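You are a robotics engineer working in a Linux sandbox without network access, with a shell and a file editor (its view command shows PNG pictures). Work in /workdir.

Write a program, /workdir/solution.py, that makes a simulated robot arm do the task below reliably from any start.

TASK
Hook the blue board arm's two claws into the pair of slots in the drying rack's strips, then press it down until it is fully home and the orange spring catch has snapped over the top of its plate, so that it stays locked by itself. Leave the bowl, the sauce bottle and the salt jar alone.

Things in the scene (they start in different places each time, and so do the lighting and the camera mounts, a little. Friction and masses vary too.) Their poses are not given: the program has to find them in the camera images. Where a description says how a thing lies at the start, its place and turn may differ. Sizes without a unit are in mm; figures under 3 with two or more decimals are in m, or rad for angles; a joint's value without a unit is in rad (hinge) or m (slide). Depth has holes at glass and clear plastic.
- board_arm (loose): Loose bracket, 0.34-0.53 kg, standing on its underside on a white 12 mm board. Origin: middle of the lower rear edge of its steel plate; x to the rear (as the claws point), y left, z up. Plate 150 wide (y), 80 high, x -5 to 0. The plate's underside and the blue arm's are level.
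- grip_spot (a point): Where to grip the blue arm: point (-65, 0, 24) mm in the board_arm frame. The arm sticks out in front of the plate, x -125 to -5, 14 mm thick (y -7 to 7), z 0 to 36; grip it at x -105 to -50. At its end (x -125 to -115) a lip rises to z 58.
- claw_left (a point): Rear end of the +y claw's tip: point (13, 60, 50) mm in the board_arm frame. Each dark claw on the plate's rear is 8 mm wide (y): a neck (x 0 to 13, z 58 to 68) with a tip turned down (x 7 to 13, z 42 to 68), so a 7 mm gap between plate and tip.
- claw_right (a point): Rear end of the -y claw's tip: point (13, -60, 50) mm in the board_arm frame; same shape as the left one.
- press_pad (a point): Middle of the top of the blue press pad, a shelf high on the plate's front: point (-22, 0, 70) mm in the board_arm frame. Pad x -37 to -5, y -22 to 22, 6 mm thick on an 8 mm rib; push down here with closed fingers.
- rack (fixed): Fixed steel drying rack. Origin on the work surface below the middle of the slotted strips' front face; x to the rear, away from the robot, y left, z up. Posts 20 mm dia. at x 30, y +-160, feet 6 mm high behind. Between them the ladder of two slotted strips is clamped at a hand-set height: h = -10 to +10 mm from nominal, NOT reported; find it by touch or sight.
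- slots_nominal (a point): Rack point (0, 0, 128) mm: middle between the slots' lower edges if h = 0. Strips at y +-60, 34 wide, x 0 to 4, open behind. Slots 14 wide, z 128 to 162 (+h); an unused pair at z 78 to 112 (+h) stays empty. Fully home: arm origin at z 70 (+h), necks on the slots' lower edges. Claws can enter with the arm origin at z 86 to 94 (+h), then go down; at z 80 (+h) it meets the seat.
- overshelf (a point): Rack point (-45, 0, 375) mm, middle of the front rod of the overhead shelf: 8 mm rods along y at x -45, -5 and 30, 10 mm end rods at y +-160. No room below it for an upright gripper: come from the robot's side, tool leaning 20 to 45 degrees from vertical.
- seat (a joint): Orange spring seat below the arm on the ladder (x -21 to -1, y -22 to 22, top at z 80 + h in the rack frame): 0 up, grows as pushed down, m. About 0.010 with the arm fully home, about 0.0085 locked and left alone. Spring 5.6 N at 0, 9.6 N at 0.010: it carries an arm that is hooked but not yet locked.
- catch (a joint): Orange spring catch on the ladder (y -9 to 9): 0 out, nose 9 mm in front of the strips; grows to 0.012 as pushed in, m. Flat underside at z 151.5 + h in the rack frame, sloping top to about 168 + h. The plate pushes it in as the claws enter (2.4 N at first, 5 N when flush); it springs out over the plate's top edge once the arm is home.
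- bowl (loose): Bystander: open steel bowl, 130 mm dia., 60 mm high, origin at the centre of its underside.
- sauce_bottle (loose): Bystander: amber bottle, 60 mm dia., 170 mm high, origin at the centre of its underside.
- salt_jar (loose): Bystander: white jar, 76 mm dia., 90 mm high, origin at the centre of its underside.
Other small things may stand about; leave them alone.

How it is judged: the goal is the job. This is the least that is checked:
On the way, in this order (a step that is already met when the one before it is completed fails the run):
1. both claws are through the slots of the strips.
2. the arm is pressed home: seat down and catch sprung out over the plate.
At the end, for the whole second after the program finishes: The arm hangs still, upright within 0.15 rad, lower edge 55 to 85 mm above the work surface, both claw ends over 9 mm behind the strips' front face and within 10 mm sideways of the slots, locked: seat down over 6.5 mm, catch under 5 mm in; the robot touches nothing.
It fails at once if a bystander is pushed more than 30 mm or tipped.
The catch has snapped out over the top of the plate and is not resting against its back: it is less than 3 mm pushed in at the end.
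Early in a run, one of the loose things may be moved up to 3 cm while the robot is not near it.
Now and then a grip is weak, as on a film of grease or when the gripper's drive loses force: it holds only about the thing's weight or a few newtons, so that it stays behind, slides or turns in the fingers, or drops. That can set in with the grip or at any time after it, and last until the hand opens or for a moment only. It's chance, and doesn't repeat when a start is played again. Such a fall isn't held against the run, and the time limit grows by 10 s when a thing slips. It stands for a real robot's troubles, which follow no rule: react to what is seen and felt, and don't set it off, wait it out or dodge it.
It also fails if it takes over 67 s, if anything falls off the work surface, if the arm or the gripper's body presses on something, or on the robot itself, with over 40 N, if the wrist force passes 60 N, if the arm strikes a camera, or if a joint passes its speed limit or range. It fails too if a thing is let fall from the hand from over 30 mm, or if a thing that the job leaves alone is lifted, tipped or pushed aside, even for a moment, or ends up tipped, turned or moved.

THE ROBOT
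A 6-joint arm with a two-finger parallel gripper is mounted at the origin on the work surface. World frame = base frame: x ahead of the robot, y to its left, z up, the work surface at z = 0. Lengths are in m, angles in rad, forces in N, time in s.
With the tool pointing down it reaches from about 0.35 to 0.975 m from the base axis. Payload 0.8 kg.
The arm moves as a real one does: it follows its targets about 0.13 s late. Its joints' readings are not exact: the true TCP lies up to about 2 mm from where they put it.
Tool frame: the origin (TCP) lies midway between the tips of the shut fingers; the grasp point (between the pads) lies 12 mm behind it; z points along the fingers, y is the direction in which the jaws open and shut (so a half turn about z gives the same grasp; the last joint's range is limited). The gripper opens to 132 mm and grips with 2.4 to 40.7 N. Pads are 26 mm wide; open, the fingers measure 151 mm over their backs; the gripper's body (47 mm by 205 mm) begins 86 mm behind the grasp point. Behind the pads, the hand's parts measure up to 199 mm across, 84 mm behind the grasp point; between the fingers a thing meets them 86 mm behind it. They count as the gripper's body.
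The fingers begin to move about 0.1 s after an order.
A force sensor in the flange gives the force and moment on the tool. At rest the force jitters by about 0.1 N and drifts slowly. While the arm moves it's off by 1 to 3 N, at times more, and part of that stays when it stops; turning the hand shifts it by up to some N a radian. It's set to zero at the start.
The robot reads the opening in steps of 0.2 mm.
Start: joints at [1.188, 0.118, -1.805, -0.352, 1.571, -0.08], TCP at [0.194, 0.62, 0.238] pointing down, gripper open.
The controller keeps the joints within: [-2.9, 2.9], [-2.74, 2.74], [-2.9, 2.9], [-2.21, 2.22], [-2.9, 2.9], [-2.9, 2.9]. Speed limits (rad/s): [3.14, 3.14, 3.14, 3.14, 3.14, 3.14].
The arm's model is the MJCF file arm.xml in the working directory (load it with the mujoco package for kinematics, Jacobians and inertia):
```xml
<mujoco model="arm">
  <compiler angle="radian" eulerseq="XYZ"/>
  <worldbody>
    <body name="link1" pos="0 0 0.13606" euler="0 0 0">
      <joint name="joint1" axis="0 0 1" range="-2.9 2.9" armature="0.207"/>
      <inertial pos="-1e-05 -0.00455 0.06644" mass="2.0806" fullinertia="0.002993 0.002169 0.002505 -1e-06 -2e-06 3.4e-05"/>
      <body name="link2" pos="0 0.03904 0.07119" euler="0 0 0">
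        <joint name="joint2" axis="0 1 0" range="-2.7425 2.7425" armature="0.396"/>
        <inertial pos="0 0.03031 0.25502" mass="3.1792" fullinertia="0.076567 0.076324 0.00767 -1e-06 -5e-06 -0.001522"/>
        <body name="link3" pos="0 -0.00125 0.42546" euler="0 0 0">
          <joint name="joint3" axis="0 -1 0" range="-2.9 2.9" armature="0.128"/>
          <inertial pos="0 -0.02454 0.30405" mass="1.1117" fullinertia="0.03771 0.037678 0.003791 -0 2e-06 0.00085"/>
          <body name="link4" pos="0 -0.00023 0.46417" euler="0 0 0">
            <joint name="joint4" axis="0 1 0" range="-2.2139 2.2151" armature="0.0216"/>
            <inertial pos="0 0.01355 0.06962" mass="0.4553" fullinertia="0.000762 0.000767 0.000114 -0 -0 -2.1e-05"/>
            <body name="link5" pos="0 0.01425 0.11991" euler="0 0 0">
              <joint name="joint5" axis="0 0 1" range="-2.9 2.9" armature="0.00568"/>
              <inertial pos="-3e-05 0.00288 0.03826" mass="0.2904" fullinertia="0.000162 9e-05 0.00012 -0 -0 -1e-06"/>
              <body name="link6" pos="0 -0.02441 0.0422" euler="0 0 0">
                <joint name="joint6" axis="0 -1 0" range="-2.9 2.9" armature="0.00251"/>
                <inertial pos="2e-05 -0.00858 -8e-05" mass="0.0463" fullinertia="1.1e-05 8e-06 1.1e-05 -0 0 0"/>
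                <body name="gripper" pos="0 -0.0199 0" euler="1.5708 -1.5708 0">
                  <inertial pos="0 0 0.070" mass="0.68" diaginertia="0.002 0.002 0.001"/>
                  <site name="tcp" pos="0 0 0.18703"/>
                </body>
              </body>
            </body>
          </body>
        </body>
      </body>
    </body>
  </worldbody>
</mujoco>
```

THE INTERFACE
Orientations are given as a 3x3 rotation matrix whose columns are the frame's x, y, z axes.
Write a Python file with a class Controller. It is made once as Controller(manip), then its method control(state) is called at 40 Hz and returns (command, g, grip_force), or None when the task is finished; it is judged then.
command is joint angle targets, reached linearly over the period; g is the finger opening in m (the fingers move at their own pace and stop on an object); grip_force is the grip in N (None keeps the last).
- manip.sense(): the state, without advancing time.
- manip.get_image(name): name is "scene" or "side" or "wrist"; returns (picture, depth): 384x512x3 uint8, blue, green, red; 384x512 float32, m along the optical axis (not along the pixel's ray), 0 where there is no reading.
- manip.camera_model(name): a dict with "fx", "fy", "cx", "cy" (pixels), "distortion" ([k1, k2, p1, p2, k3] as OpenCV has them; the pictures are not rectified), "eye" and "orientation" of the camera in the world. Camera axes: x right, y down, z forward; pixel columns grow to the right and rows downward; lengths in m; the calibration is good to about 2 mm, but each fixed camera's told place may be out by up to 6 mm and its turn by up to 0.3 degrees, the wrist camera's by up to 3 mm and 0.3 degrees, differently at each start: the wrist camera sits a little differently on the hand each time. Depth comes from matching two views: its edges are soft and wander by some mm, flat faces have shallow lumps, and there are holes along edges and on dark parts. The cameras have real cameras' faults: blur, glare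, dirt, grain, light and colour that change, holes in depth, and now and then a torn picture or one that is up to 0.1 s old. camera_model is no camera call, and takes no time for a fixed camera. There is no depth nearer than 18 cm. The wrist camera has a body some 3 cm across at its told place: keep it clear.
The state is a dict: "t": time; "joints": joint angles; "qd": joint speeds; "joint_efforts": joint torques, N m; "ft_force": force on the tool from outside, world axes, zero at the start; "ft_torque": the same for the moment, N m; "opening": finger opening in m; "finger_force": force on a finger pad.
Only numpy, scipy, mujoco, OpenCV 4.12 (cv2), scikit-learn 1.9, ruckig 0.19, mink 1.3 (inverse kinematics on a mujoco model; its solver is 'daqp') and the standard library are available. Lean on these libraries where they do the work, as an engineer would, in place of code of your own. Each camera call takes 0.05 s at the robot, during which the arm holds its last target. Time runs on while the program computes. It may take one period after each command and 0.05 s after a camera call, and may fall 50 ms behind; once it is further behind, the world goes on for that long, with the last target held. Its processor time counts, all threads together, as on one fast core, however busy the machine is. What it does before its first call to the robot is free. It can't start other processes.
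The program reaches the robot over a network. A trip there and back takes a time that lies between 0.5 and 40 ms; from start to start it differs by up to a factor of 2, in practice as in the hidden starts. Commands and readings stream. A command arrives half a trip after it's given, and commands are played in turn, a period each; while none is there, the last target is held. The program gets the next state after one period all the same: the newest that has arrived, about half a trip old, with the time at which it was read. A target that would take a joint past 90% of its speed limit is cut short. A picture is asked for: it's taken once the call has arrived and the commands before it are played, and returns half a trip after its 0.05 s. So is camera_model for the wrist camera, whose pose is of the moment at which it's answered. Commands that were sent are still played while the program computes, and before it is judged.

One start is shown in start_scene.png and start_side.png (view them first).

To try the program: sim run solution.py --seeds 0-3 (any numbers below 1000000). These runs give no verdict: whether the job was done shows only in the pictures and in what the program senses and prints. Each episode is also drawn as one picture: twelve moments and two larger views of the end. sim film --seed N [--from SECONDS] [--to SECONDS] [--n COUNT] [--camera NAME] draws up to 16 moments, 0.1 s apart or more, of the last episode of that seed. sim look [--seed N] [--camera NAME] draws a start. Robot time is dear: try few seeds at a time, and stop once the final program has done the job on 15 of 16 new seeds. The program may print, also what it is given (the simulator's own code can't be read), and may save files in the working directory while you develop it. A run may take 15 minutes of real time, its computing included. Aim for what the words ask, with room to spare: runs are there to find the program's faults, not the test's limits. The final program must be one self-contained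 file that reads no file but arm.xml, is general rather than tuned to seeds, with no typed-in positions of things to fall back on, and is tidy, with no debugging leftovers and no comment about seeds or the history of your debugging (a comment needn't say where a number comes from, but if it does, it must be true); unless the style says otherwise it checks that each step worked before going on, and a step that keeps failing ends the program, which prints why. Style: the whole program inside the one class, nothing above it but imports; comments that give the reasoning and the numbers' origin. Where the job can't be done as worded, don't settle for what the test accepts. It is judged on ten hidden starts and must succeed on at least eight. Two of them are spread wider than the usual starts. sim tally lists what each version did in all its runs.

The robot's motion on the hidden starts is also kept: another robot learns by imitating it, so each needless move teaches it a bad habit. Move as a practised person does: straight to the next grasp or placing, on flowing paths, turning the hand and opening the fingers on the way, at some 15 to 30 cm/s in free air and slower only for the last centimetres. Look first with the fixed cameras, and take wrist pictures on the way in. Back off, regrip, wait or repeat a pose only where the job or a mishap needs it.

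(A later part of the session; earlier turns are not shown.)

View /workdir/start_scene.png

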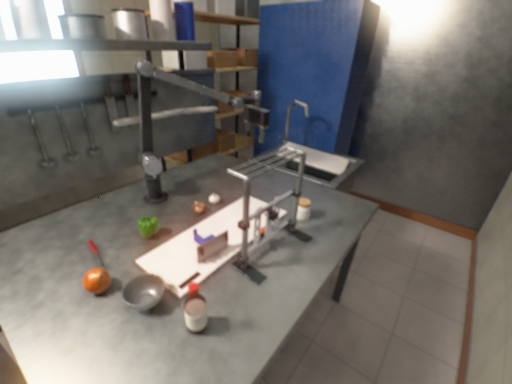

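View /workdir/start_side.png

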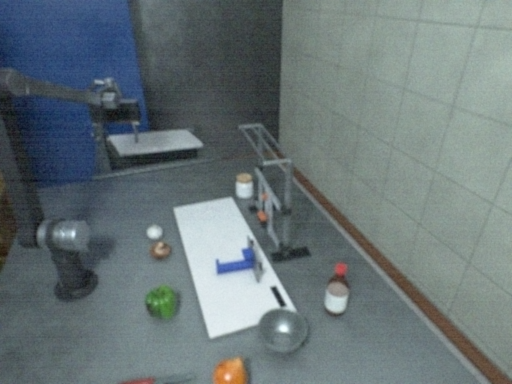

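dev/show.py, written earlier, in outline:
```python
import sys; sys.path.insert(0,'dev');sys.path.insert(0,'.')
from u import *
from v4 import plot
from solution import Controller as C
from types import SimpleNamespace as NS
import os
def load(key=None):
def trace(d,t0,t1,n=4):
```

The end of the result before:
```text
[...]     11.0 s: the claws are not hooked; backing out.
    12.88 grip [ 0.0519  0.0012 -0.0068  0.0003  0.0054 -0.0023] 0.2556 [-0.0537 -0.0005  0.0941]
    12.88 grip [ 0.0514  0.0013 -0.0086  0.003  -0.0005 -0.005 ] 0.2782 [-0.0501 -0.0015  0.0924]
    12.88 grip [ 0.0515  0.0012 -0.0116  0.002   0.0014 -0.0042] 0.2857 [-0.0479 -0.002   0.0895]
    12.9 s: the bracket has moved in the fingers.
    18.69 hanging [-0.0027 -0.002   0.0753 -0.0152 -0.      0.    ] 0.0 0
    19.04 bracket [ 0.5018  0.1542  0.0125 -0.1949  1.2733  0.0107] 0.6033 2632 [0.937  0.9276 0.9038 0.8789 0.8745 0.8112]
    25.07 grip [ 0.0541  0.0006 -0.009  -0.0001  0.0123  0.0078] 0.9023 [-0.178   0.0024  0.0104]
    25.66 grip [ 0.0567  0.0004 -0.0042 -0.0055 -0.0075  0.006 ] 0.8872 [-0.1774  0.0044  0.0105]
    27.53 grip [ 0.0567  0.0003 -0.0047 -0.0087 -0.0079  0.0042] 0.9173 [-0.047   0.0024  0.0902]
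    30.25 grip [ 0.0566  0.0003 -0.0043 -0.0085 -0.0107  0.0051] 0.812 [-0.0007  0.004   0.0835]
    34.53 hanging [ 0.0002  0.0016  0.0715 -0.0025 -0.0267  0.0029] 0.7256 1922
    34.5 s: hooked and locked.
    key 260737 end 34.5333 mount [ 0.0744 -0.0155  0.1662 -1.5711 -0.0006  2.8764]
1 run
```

```bash
cd /workdir; python dev/show.py 254857 8.6 13 3; python - <<'E'
import sys; sys.path.insert(0,'dev')
from show import *
sheet(load(278401),'pics/x1.png',[6,7,8]);d=load(260737);sheet(d,'pics/x2.png',[4,5,6])
cv2.imwrite('pics/a.png',np.vstack([cv2.imread('pics/x%d.png'%i) for i in (1,2)]))
trace(d,9.6,13,5);print();trace(load(278401),6,7.4,2)
E
```

View /workdir/pics/a.png

```text
8.67 set [-150.8   -0.1   80.4] is [-197.5    4.4   52. ] v210 F [-2.6  1.2 -4.8] M [10 78 -8] o13.8 f40 cpu0 ['hook:225']
8.74 set [-138.    -0.7   86.6] is [-182.9    3.2   58.7] v219 F [-2.   1.5 -6.8] M [13 83 -5] o13.8 f40 cpu1 ['hook:225']
8.82 set [-128.8   -1.1   91.1] is [-167.3    2.1   67.4] v244 F [-1.6  1.9 -5.3] M [10 78 -7] o13.8 f40 cpu0 ['hook:225']
8.89 set [-123.6   -1.3   93.7] is [-152.5    1.2   76.5] v220 F [-1.8  0.6 -4.5] M [ 8 68 -5] o13.8 f40 cpu0 ['hook:225']
8.97 set [-120.9   -1.4   94.7] is [-141.3    0.1   82.7] v146 F [-1.9  1.7 -4.8] M [ 9 68 -7] o13.8 f40 cpu0 ['hook:225']
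9.04 set [-118.3   -1.4   94.8] is [-133.8   -1.7   86.2] v100 F [-2.   2.2 -5.6] M [ 7 78 -6] o13.8 f40 cpu1 ['hook:225']
9.12 set [-115.7   -1.4   94.8] is [-128.    -3.5   89.2] v 86 F [-2.7  2.6 -4.9] M [ 7 78 -8] o13.8 f40 cpu1 ['hook:225']
9.19 set [-113.1   -1.4   94.8] is [-123.1   -4.9   91.3] v 66 F [-3.2  1.2 -4.7] M [ 6 76 -8] o13.8 f40 cpu0 ['hook:225']
9.27 set [-110.5   -1.4   94.8] is [-119.4   -5.    92.2] v 47 F [-3.1  0.9 -5. ] M [ 3 79 -8] o13.8 f40 cpu39 ['hook:225']
9.43 set [-107.8   -1.4   94.8] is [-113.4   -1.9   93.6] v 31 F [-2.9  1.9 -5.5] M [ 6 79 -6] o13.8 f40 cpu14 ['hook:225']
9.50 set [-105.2   -1.4   94.8] is [-111.7   -1.6   93.9] v 23 F [-3.6  1.3 -5.2] M [ 5 83 -7] o13.8 f40 cpu14 ['hook:225']
9.57 set [-98.1  -5.8  92.6] is [-105.1   -5.9   91.6] v 30 F [-3.2  1.2 -5. ] M [ 5 83 -7] o13.8 f40 cpu3 ['hook:225']
9.65 set [-95.9  -5.4  92.9] is [-102.4   -5.5   91.9] v 39 F [-3.3  1.6 -5.5] M [ 6 84 -6] o13.8 f40 cpu0 ['hook:225']
9.72 set [-94.7  -4.   93.8] is [-99.5  -5.4  92.4] v 37 F [-3.8  2.  -5.5] M [ 6 80 -8] o13.8 f40 cpu0 ['hook:225']
9.80 set [-93.8  -2.4  94.7] is [-97.1  -5.5  92.6] v 27 F [-2.8  1.9 -5.3] M [ 6 80 -7] o13.8 f40 cpu0 ['hook:225']
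9.88 set [-92.2  -1.6  95.2] is [-95.5  -5.5  93.1] v 21 F [-2.5  1.2 -4.8] M [ 5 83 -7] o13.8 f40 cpu2 ['hook:225']
9.95 set [-90.   -1.6  95.3] is [-94.1  -5.2  94.1] v 25 F [-2.6  1.8 -4.8] M [ 6 80 -8] o13.8 f40 cpu1 ['hook:225']
10.03 set [-87.5  -1.6  95.3] is [-92.4  -4.   95. ] v 33 F [-2.9  1.5 -5. ] M [ 5 80 -7] o13.8 f40 cpu2 ['hook:225']
10.10 set [-84.9  -1.6  95.3] is [-90.6  -2.5  95.2] v 27 F [-2.7  1.7 -5.3] M [ 8 82 -5] o13.8 f40 cpu1 ['hook:225']
10.18 set [-82.2  -1.6  95.3] is [-88.6  -1.8  95.1] v 30 F [-3.2  1.5 -5.8] M [ 6 81 -6] o13.8 f40 cpu2 ['hook:225']
10.25 set [-79.7  -1.6  95.3] is [-86.2  -1.2  95.1] v 33 F [-3.2  1.1 -6.1] M [ 7 82 -5] o13.8 f40 cpu1 ['hook:226']
10.32 set [-77.2  -1.6  95.3] is [-83.5  -1.1  95.2] v 35 F [-2.8  1.3 -4.9] M [ 7 79 -6] o13.8 f40 cpu1 ['hook:226']
10.40 set [-74.6  -1.6  95.3] is [-81.   -0.8  95.2] v 33 F [-3.2  1.6 -6. ] M [ 7 81 -5] o13.8 f40 cpu1 ['hook:226']
10.47 set [-72.   -1.6  95.3] is [-78.5  -0.5  95.2] v 32 F [-2.7  2.5 -5.1] M [ 9 80 -6] o13.8 f40 cpu2 ['hook:226']
10.55 set [-69.4  -1.6  95.3] is [-76.   -0.4  95.1] v 33 F [-3.4  1.4 -5.5] M [ 8 83 -8] o13.8 f40 cpu0 ['hook:226']
10.62 set [-66.7  -1.6  95.3] is [-73.4  -0.1  95.2] v 34 F [-2.9  0.8 -4.8] M [ 5 81 -5] o13.8 f40 cpu0 ['hook:226']
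10.70 set [-64.1  -1.6  95.3] is [-70.8   0.2  95.2] v 35 F [-2.8  1.4 -5.2] M [ 7 81 -6] o13.8 f40 cpu0 ['hook:226']
10.78 set [-61.6  -1.6  95.3] is [-69.4   0.3  94.2] v 26 F [-5.9  1.2 -4.3] M [  3 109  -8] o13.8 f40 cpu1 ['hook:226']
10.85 set [-60.3  -1.6  95.3] is [-67.8   1.4  93. ] v 30 F [-6.9  1.8 -4.2] M [  6 124 -13] o13.8 f40 cpu1 ['hook:226']
10.93 set [-60.2  -1.6  95.3] is [-65.5   1.   93. ] v 30 F [-7.4  1.5 -4.7] M [  1 133 -16] o13.8 f40 cpu2 ['hook:226']
11.00 set [-60.2  -1.6  95.3] is [-63.8   0.9  92.9] v 18 F [-7.8  1.2 -5.4] M [  1 141 -17] o13.8 f40 cpu1 ['hook:226']
11.07 set [-60.2  -1.6  95.2] is [-63.   1.  93.] v  9 F [-7.9  0.6 -5.4] M [  0 145 -15] o13.8 f40 cpu0 ['hook:226']
11.15 set [-60.5  -1.6  94.1] is [-62.6   1.1  93. ] v  4 F [-7.9  1.3 -5.6] M [  4 148 -10] o13.8 f40 cpu0 ['hook:226']
11.22 set [-61.1  -1.6  91.7] is [-62.5   1.1  93. ] v  1 F [-7.9  1.2 -5.4] M [  0 145 -14] o13.8 f40 cpu1 ['hook:226']
11.30 set [-61.8  -1.6  89.1] is [-62.1   1.1  92.8] v  9 F [-7.7  1.1 -4.6] M [  2 133 -12] o13.8 f40 cpu0 ['hook:226']
11.38 set [-62.5  -1.6  87. ] is [-61.7   1.1  92.2] v 17 F [-9.5  1.5 -3.9] M [  0 140 -11] o13.8 f40 cpu1 ['hook:226']
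11.45 set [-63.7  -1.6  85.3] is [-61.6   1.   90.3] v 22 F [-8.9  1.1 -4.4] M [  1 150 -11] o13.8 f40 cpu0 ['hook:226']
11.53 set [-64.6  -1.6  84. ] is [-61.6   1.   88.8] v 18 F [-10.3   0.6  -3.5] M [ -6 175 -12] o13.8 f40 cpu1 ['hook:226']
11.60 set [-64.7  -1.6  83.8] is [-61.6   1.   87.7] v 10 F [-12.2   0.5  -3.2] M [ -7 202 -12] o13.8 f40 cpu0 ['hook:226']
11.68 set [-64.7  -1.6  83.8] is [-61.6   1.   87.1] v  5 F [-12.5   0.3  -3.1] M [ -8 204 -12] o13.8 f40 cpu0 ['hook:226']
11.75 set [-64.7  -1.6  83.8] is [-61.6   1.   86.9] v  1 F [-12.3   0.5  -3. ] M [ -7 202 -14] o13.8 f40 cpu0 ['hook:226']
11.82 set [-64.7  -1.6  83.8] is [-61.6   1.   86.8] v  0 F [-12.3   0.2  -2.9] M [ -7 201 -12] o13.8 f40 cpu0 ['hook:226']
11.90 set [-64.7  -1.6  83.8] is [-61.6   1.   86.8] v  0 F [-11.9   0.6  -3. ] M [ -7 203 -13] o13.8 f40 cpu0 ['hook:226']
11.97 set [-64.7  -1.6  83.8] is [-61.6   1.   86.8] v  0 F [-12.2   0.4  -3. ] M [ -8 202 -11] o13.8 f40 cpu2 ['hook:226']
12.05 set [-64.7  -1.6  83.8] is [-61.6   1.   86.8] v  0 F [-12.4   0.5  -2.8] M [ -7 203 -12] o13.8 f40 cpu0 ['hook:226']
12.21 set [-64.7  -1.6  83.8] is [-61.6   1.   86.8] v  0 F [-12.    0.6  -2.6] M [ -7 202 -13] o13.8 f40 cpu0 ['press:297']
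12.28 set [-64.7  -1.6  83.8] is [-61.6   1.   86.8] v  0 F [-12.2   0.5  -2.8] M [ -7 202 -12] o13.8 f40 cpu1 ['press:297']
12.36 set [-64.7  -1.6  83.8] is [-55.    1.6  95.1] v206 F [-1.6  1.6 -0.5] M [10 27 -4] o20.7 f0 cpu3 ['press:299']
12.43 set [-64.7  -1.5  84.4] is [-55.6  -0.   94.1] v156 F [-2.   1.  -1.2] M [ 5 26 -4] o33.9 f0 cpu0 ['press:299']
12.51 set [-64.5  -1.5  87.3] is [-59.6   0.5  89.3] v 25 F [-3.   1.2 -2.5] M [ 8 43 -4] o38.7 f0 cpu2 ['press:299']
12.58 set [-64.2  -1.4  93.6] is [-57.1   0.5  92.9] v 12 F [-1.8  1.8 -1. ] M [10 27 -4] o39.7 f0 cpu0 ['press:299']
12.66 set [-63.8  -1.2 102. ] is [-61.1  -0.6  88.9] v 86 F [-2.6  0.8 -2.3] M [ 4 39 -5] o40.0 f0 cpu1 ['press:299']
12.73 set [-63.3  -1.1 111. ] is [-63.1  -1.   89.9] v 61 F [-1.9  0.8 -3. ] M [ 5 38 -4] o40.0 f0 cpu0 ['press:299']
12.81 set [-62.8  -0.9 119.9] is [-62.2  -1.7  97.6] v114 F [-2.5  1.4 -3.1] M [ 9 37 -5] o40.0 f0 cpu0 ['press:299']
12.88 set [-62.4  -0.8 128.9] is [-61.7  -2.2 105.9] v108 F [-4.1  2.3 -2.6] M [ 9 41 -5] o40.0 f0 cpu0 ['press:299']
12.96 set [-61.9  -0.6 137.9] is [-61.2  -3.  114.5] v119 F [-2.2  1.4 -2.9] M [ 9 42 -4] o40.0 f0 cpu0 ['press:299']
9.62 set [-63.5  -0.6 100.7] is [-70.2  -0.7 100.6] v 33 F [ 2.9  1.7 -3.6] M [  0  65 -11] o13.8 f40 cpu0 ['hook:226']
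9.74 set [-59.2  -0.6 100.7] is [-65.7  -0.6 101.2] v 27 F [ 0.  -0.  -2.9] M [-10  86 -13] o13.9 f40 cpu1 ['hook:226']
9.87 set [-55.2  -0.6 100.7] is [-63.9   1.3  98.9] v 36 F [-0.   0.8 -2.8] M [-10  93 -15] o13.9 f40 cpu0 ['hook:226']
9.99 set [-54.4  -0.6 100.7] is [-59.2   1.2  99.1] v 38 F [ 0.2  1.  -3.4] M [ -5  98 -13] o13.9 f40 cpu0 ['hook:226']
10.12 set [-54.5  -0.6 100.4] is [-56.3   1.3  99.6] v 13 F [ 0.2  1.5 -3.3] M [-1 99 -7] o13.9 f40 cpu0 ['hook:226']
10.24 set [-55.3  -0.6  97.1] is [-55.5   1.4 100. ] v  4 F [ 0.3  1.8 -3.2] M [ 4 98 -4] o13.9 f40 cpu0 ['hook:226']
10.37 set [-56.4  -0.6  93.1] is [-54.9   0.3  98.8] v 17 F [ 0.4  2.  -3.4] M [ 5 91 -8] o13.9 f40 cpu0 ['hook:226']
10.49 set [-58.2  -0.6  90.2] is [-53.5   0.   97.6] v 14 F [ 1.3  1.7 -2.8] M [ 5 78 -8] o13.9 f40 cpu0 ['hook:226']
10.62 set [-58.9  -0.6  89.2] is [-52.5  -0.   96.7] v  8 F [ 1.7  2.  -2.7] M [ 2 74 -8] o13.9 f40 cpu0 ['hook:226']
10.74 set [-58.9  -0.6  89.2] is [-52.4  -1.   96.3] v 13 F [ 2.9  2.1 -1.9] M [ 6 33 -9] o13.9 f40 cpu0 ['hook:226']
10.87 set [-58.9  -0.6  89.2] is [-53.3  -1.2  95.5] v 21 F [ 4.6  2.3 -0.3] M [16 16 -4] o13.9 f40 cpu1 ['hook:226']
10.99 set [-58.9  -0.6  89.2] is [-56.1  -1.4  92.3] v 30 F [ 3.8  1.4 -1.8] M [12 26 -2] o13.9 f40 cpu0 ['hook:226']
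11.21 set [-58.8  -0.6  89.8] is [-57.9  -2.1  89.9] v  2 F [ 3.2  1.4 -0.6] M [ 4 41 -6] o14.1 f40 cpu0 ['hook:229']
11.33 set [-58.4  -0.6  93.8] is [-58.   -2.   89.8] v  2 F [ 3.1  1.2 -0.5] M [ 6 29 -7] o14.1 f40 cpu0 ['hook:229']
11.46 set [-58.   -0.6  98.1] is [-58.4  -2.   89.1] v 16 F [4.1 1.6 0.2] M [ 8 15 -7] o13.9 f40 cpu1 ['hook:229']
11.58 set [-57.8  -0.6 100.6] is [-60.7  -2.5  88.8] v 17 F [ 3.6  1.4 -1.9] M [  1  43 -12] o13.9 f40 cpu1 ['hook:230']
11.71 set [-57.8  -0.6 100.7] is [-60.3  -2.4  93.8] v 52 F [ 4.   1.2 -1.9] M [ -2  32 -11] o13.9 f40 cpu0 ['hook:225']
11.83 set [-61.3  -0.6 100.7] is [-60.8  -2.1  95.6] v 12 F [ 3.3  1.4 -2.8] M [ -3  41 -13] o13.9 f40 cpu0 ['hook:225']
11.96 set [-73.   -0.6 100.7] is [-61.1  -1.7  97.6] v 26 F [ 2.5  0.7 -3.8] M [-9 54 -9] o13.9 f40 cpu0 ['hook:225']
12.08 set [-88.   -0.6 100.7] is [-63.5  -1.  103.8] v 70 F [ 5.1  1.4 -1.6] M [  3  23 -10] o13.9 f40 cpu0 ['hook:225']
12.21 set [-102.7   -0.6  100.7] is [-77.   -4.2 102.4] v142 F [ 4.6  1.2 -3.4] M [  1  35 -14] o13.9 f40 cpu0 ['hook:225']
12.33 set [-113.    -0.6  100.7] is [-92.8  -5.8 100.7] v161 F [ 3.8  0.1 -3.7] M [-14  39 -21] o14.3 f40 cpu3 ['hook:225']
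12.46 set [-113.4   -0.6  100.7] is [-109.4    1.8   99.6] v120 F [ 2.2  1.3 -3.4] M [ -2  65 -11] o13.9 f40 cpu0 ['hook:225']
12.58 set [-109.    -0.6  100.7] is [-115.5    6.4  101.2] v 83 F [ 2.7  0.8 -4.5] M [ 16  49 -20] o14.1 f40 cpu0 ['hook:225']
12.71 set [-104.7   -0.6  100.7] is [-113.8    0.6  100.7] v 21 F [ 3.2  1.7 -3.8] M [ -2  50 -16] o13.9 f40 cpu2 ['hook:225']
12.83 set [-100.3   -0.6  100.7] is [-110.2   -2.2  100.6] v 44 F [ 4.2  0.7 -4.1] M [ -9  41 -16] o13.9 f40 cpu0 ['hook:225']

6.11 set [-158.   -79.4   25.8] is [-158.1  -81.    26. ] v  0 F [ 2.3 -1.4  0.9] M [-22  33   3] o13.8 f40 cpu1 ['carry:219']
6.16 set [-158.   -79.4   26.8] is [-158.1  -81.    26. ] v  0 F [ 2.2 -1.8  1.1] M [-23  34   1] o13.8 f40 cpu0 ['carry:219']
6.21 set [-158.   -79.4   29.1] is [-158.1  -80.9   26. ] v  1 F [ 2.3 -1.9  1. ] M [-23  36   2] o13.9 f25 cpu1 ['carry:219']
6.26 set [-158.   -79.4   30.7] is [-158.1  -80.9   26. ] v  0 F [ 1.8 -1.7  0.7] M [-23  39   2] o13.9 f20 cpu0 ['recover:344']
6.31 set [-158.   -79.4   30.5] is [-158.1  -80.9   26. ] v  0 F [ 2.2 -2.1  1.3] M [-31  26  -3] o13.9 f19 cpu1 ['recover:344']
6.36 set [-158.   -79.4   29.5] is [-158.4  -80.6   26. ] v 12 F [ 3.4 -1.9 -0.5] M [-30  33   0] o13.9 f19 cpu0 ['recover:344']
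6.41 set [-158.   -79.4   28.1] is [-159.   -79.8   26. ] v 19 F [ 2.4 -2.1 -0.5] M [-23  45   4] o13.9 f19 cpu0 ['recover:344']
6.46 set [-158.   -79.4   26.7] is [-159.   -79.5   26.1] v  4 F [ 2.5 -1.7 -1.1] M [-20  55   8] o13.9 f19 cpu0 ['recover:344']
6.51 set [-158.   -79.4   25.8] is [-159.   -79.5   26.1] v  0 F [ 2.5 -1.9 -1. ] M [-23  48   5] o13.9 f19 cpu0 ['recover:344']
6.56 set [-158.   -79.4   25.5] is [-158.9  -79.5   26.2] v  1 F [ 2.4 -2.1 -1.2] M [-23  50   5] o13.9 f19 cpu0 ['recover:344']
6.61 set [-158.1  -79.4   25.5] is [-158.5  -79.4   26.9] v 22 F [ 2.  -1.3 -1.2] M [-21  50   4] o13.9 f19 cpu1 ['recover:344']
6.66 set [-158.2  -79.4   25.7] is [-157.8  -79.4   27.6] v 15 F [ 2.6 -1.6 -1.6] M [-18  47   5] o13.9 f8 cpu0 ['recover:344']
6.71 set [-158.7  -79.4   26.2] is [-157.7  -79.4   27.6] v  0 F [ 1.8 -1.9 -0.8] M [-13  56   8] o13.9 f8 cpu0 ['recover:344']
6.76 set [-159.   -79.4   26.5] is [-157.7  -79.4   27.6] v  0 F [ 1.2 -1.6 -0.2] M [-12  66  10] o13.9 f8 cpu0 ['recover:344']
6.81 set [-159.2  -79.5   26. ] is [-157.7  -79.4   27.6] v  0 F [ 1.1 -1.3 -0.7] M [-10  66  10] o13.9 f8 cpu0 ['recover:344']
6.86 set [-159.3  -79.5   24.9] is [-157.6  -79.2   27.7] v  4 F [ 1.4 -1.2 -1. ] M [-14  53   8] o13.9 f8 cpu0 ['recover:344']
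6.91 set [-159.5  -79.5   23.6] is [-157.6  -79.2   27.7] v  0 F [ 2.  -1.6 -1.5] M [-14  53   7] o13.9 f8 cpu0 ['recover:344']
6.96 set [-159.6  -79.5   22.8] is [-157.5  -79.2   27.7] v  3 F [ 1.4 -1.3 -1. ] M [-10  58  10] o13.9 f8 cpu0 ['recover:344']
7.01 set [-159.7  -79.5   22.5] is [-157.   -79.2   27.7] v 13 F [ 0.9 -1.5  0. ] M [-7 55 10] o13.9 f8 cpu2 ['recover:344']
7.06 set [-159.7  -79.5   22.5] is [-156.3  -79.2   27.7] v 11 F [ 0.9 -1.1  1.7] M [-10  45  10] o13.9 f8 cpu0 ['recover:344']
7.11 set [-159.7  -79.5   22.5] is [-156.   -79.2   27.3] v 10 F [ 1.4 -1.3  2.4] M [-15  34   8] o13.9 f8 cpu1 ['recover:344']
7.16 set [-159.7  -79.5   22.5] is [-155.9  -79.2   26.9] v  7 F [ 1.8 -1.7  2.3] M [-16  27   7] o13.9 f8 cpu0 ['recover:344']
7.21 set [-159.7  -79.5   22.5] is [-156.   -79.2   26.5] v  8 F [ 1.3 -2.   2.5] M [-19  24   5] o13.9 f8 cpu0 ['recover:344']
7.26 set [-159.7  -79.5   22.5] is [-156.1  -79.2   26.2] v  5 F [ 1.6 -1.9  2.7] M [-18  22   6] o13.9 f8 cpu59 ['recover:346']
7.38 set [-159.7  -79.5   22.5] is [-156.2  -79.2   25.7] v  3 F [ 2.1 -1.3  2.6] M [-18  21   7] o13.9 f8 cpu1 ['recover:346']
```

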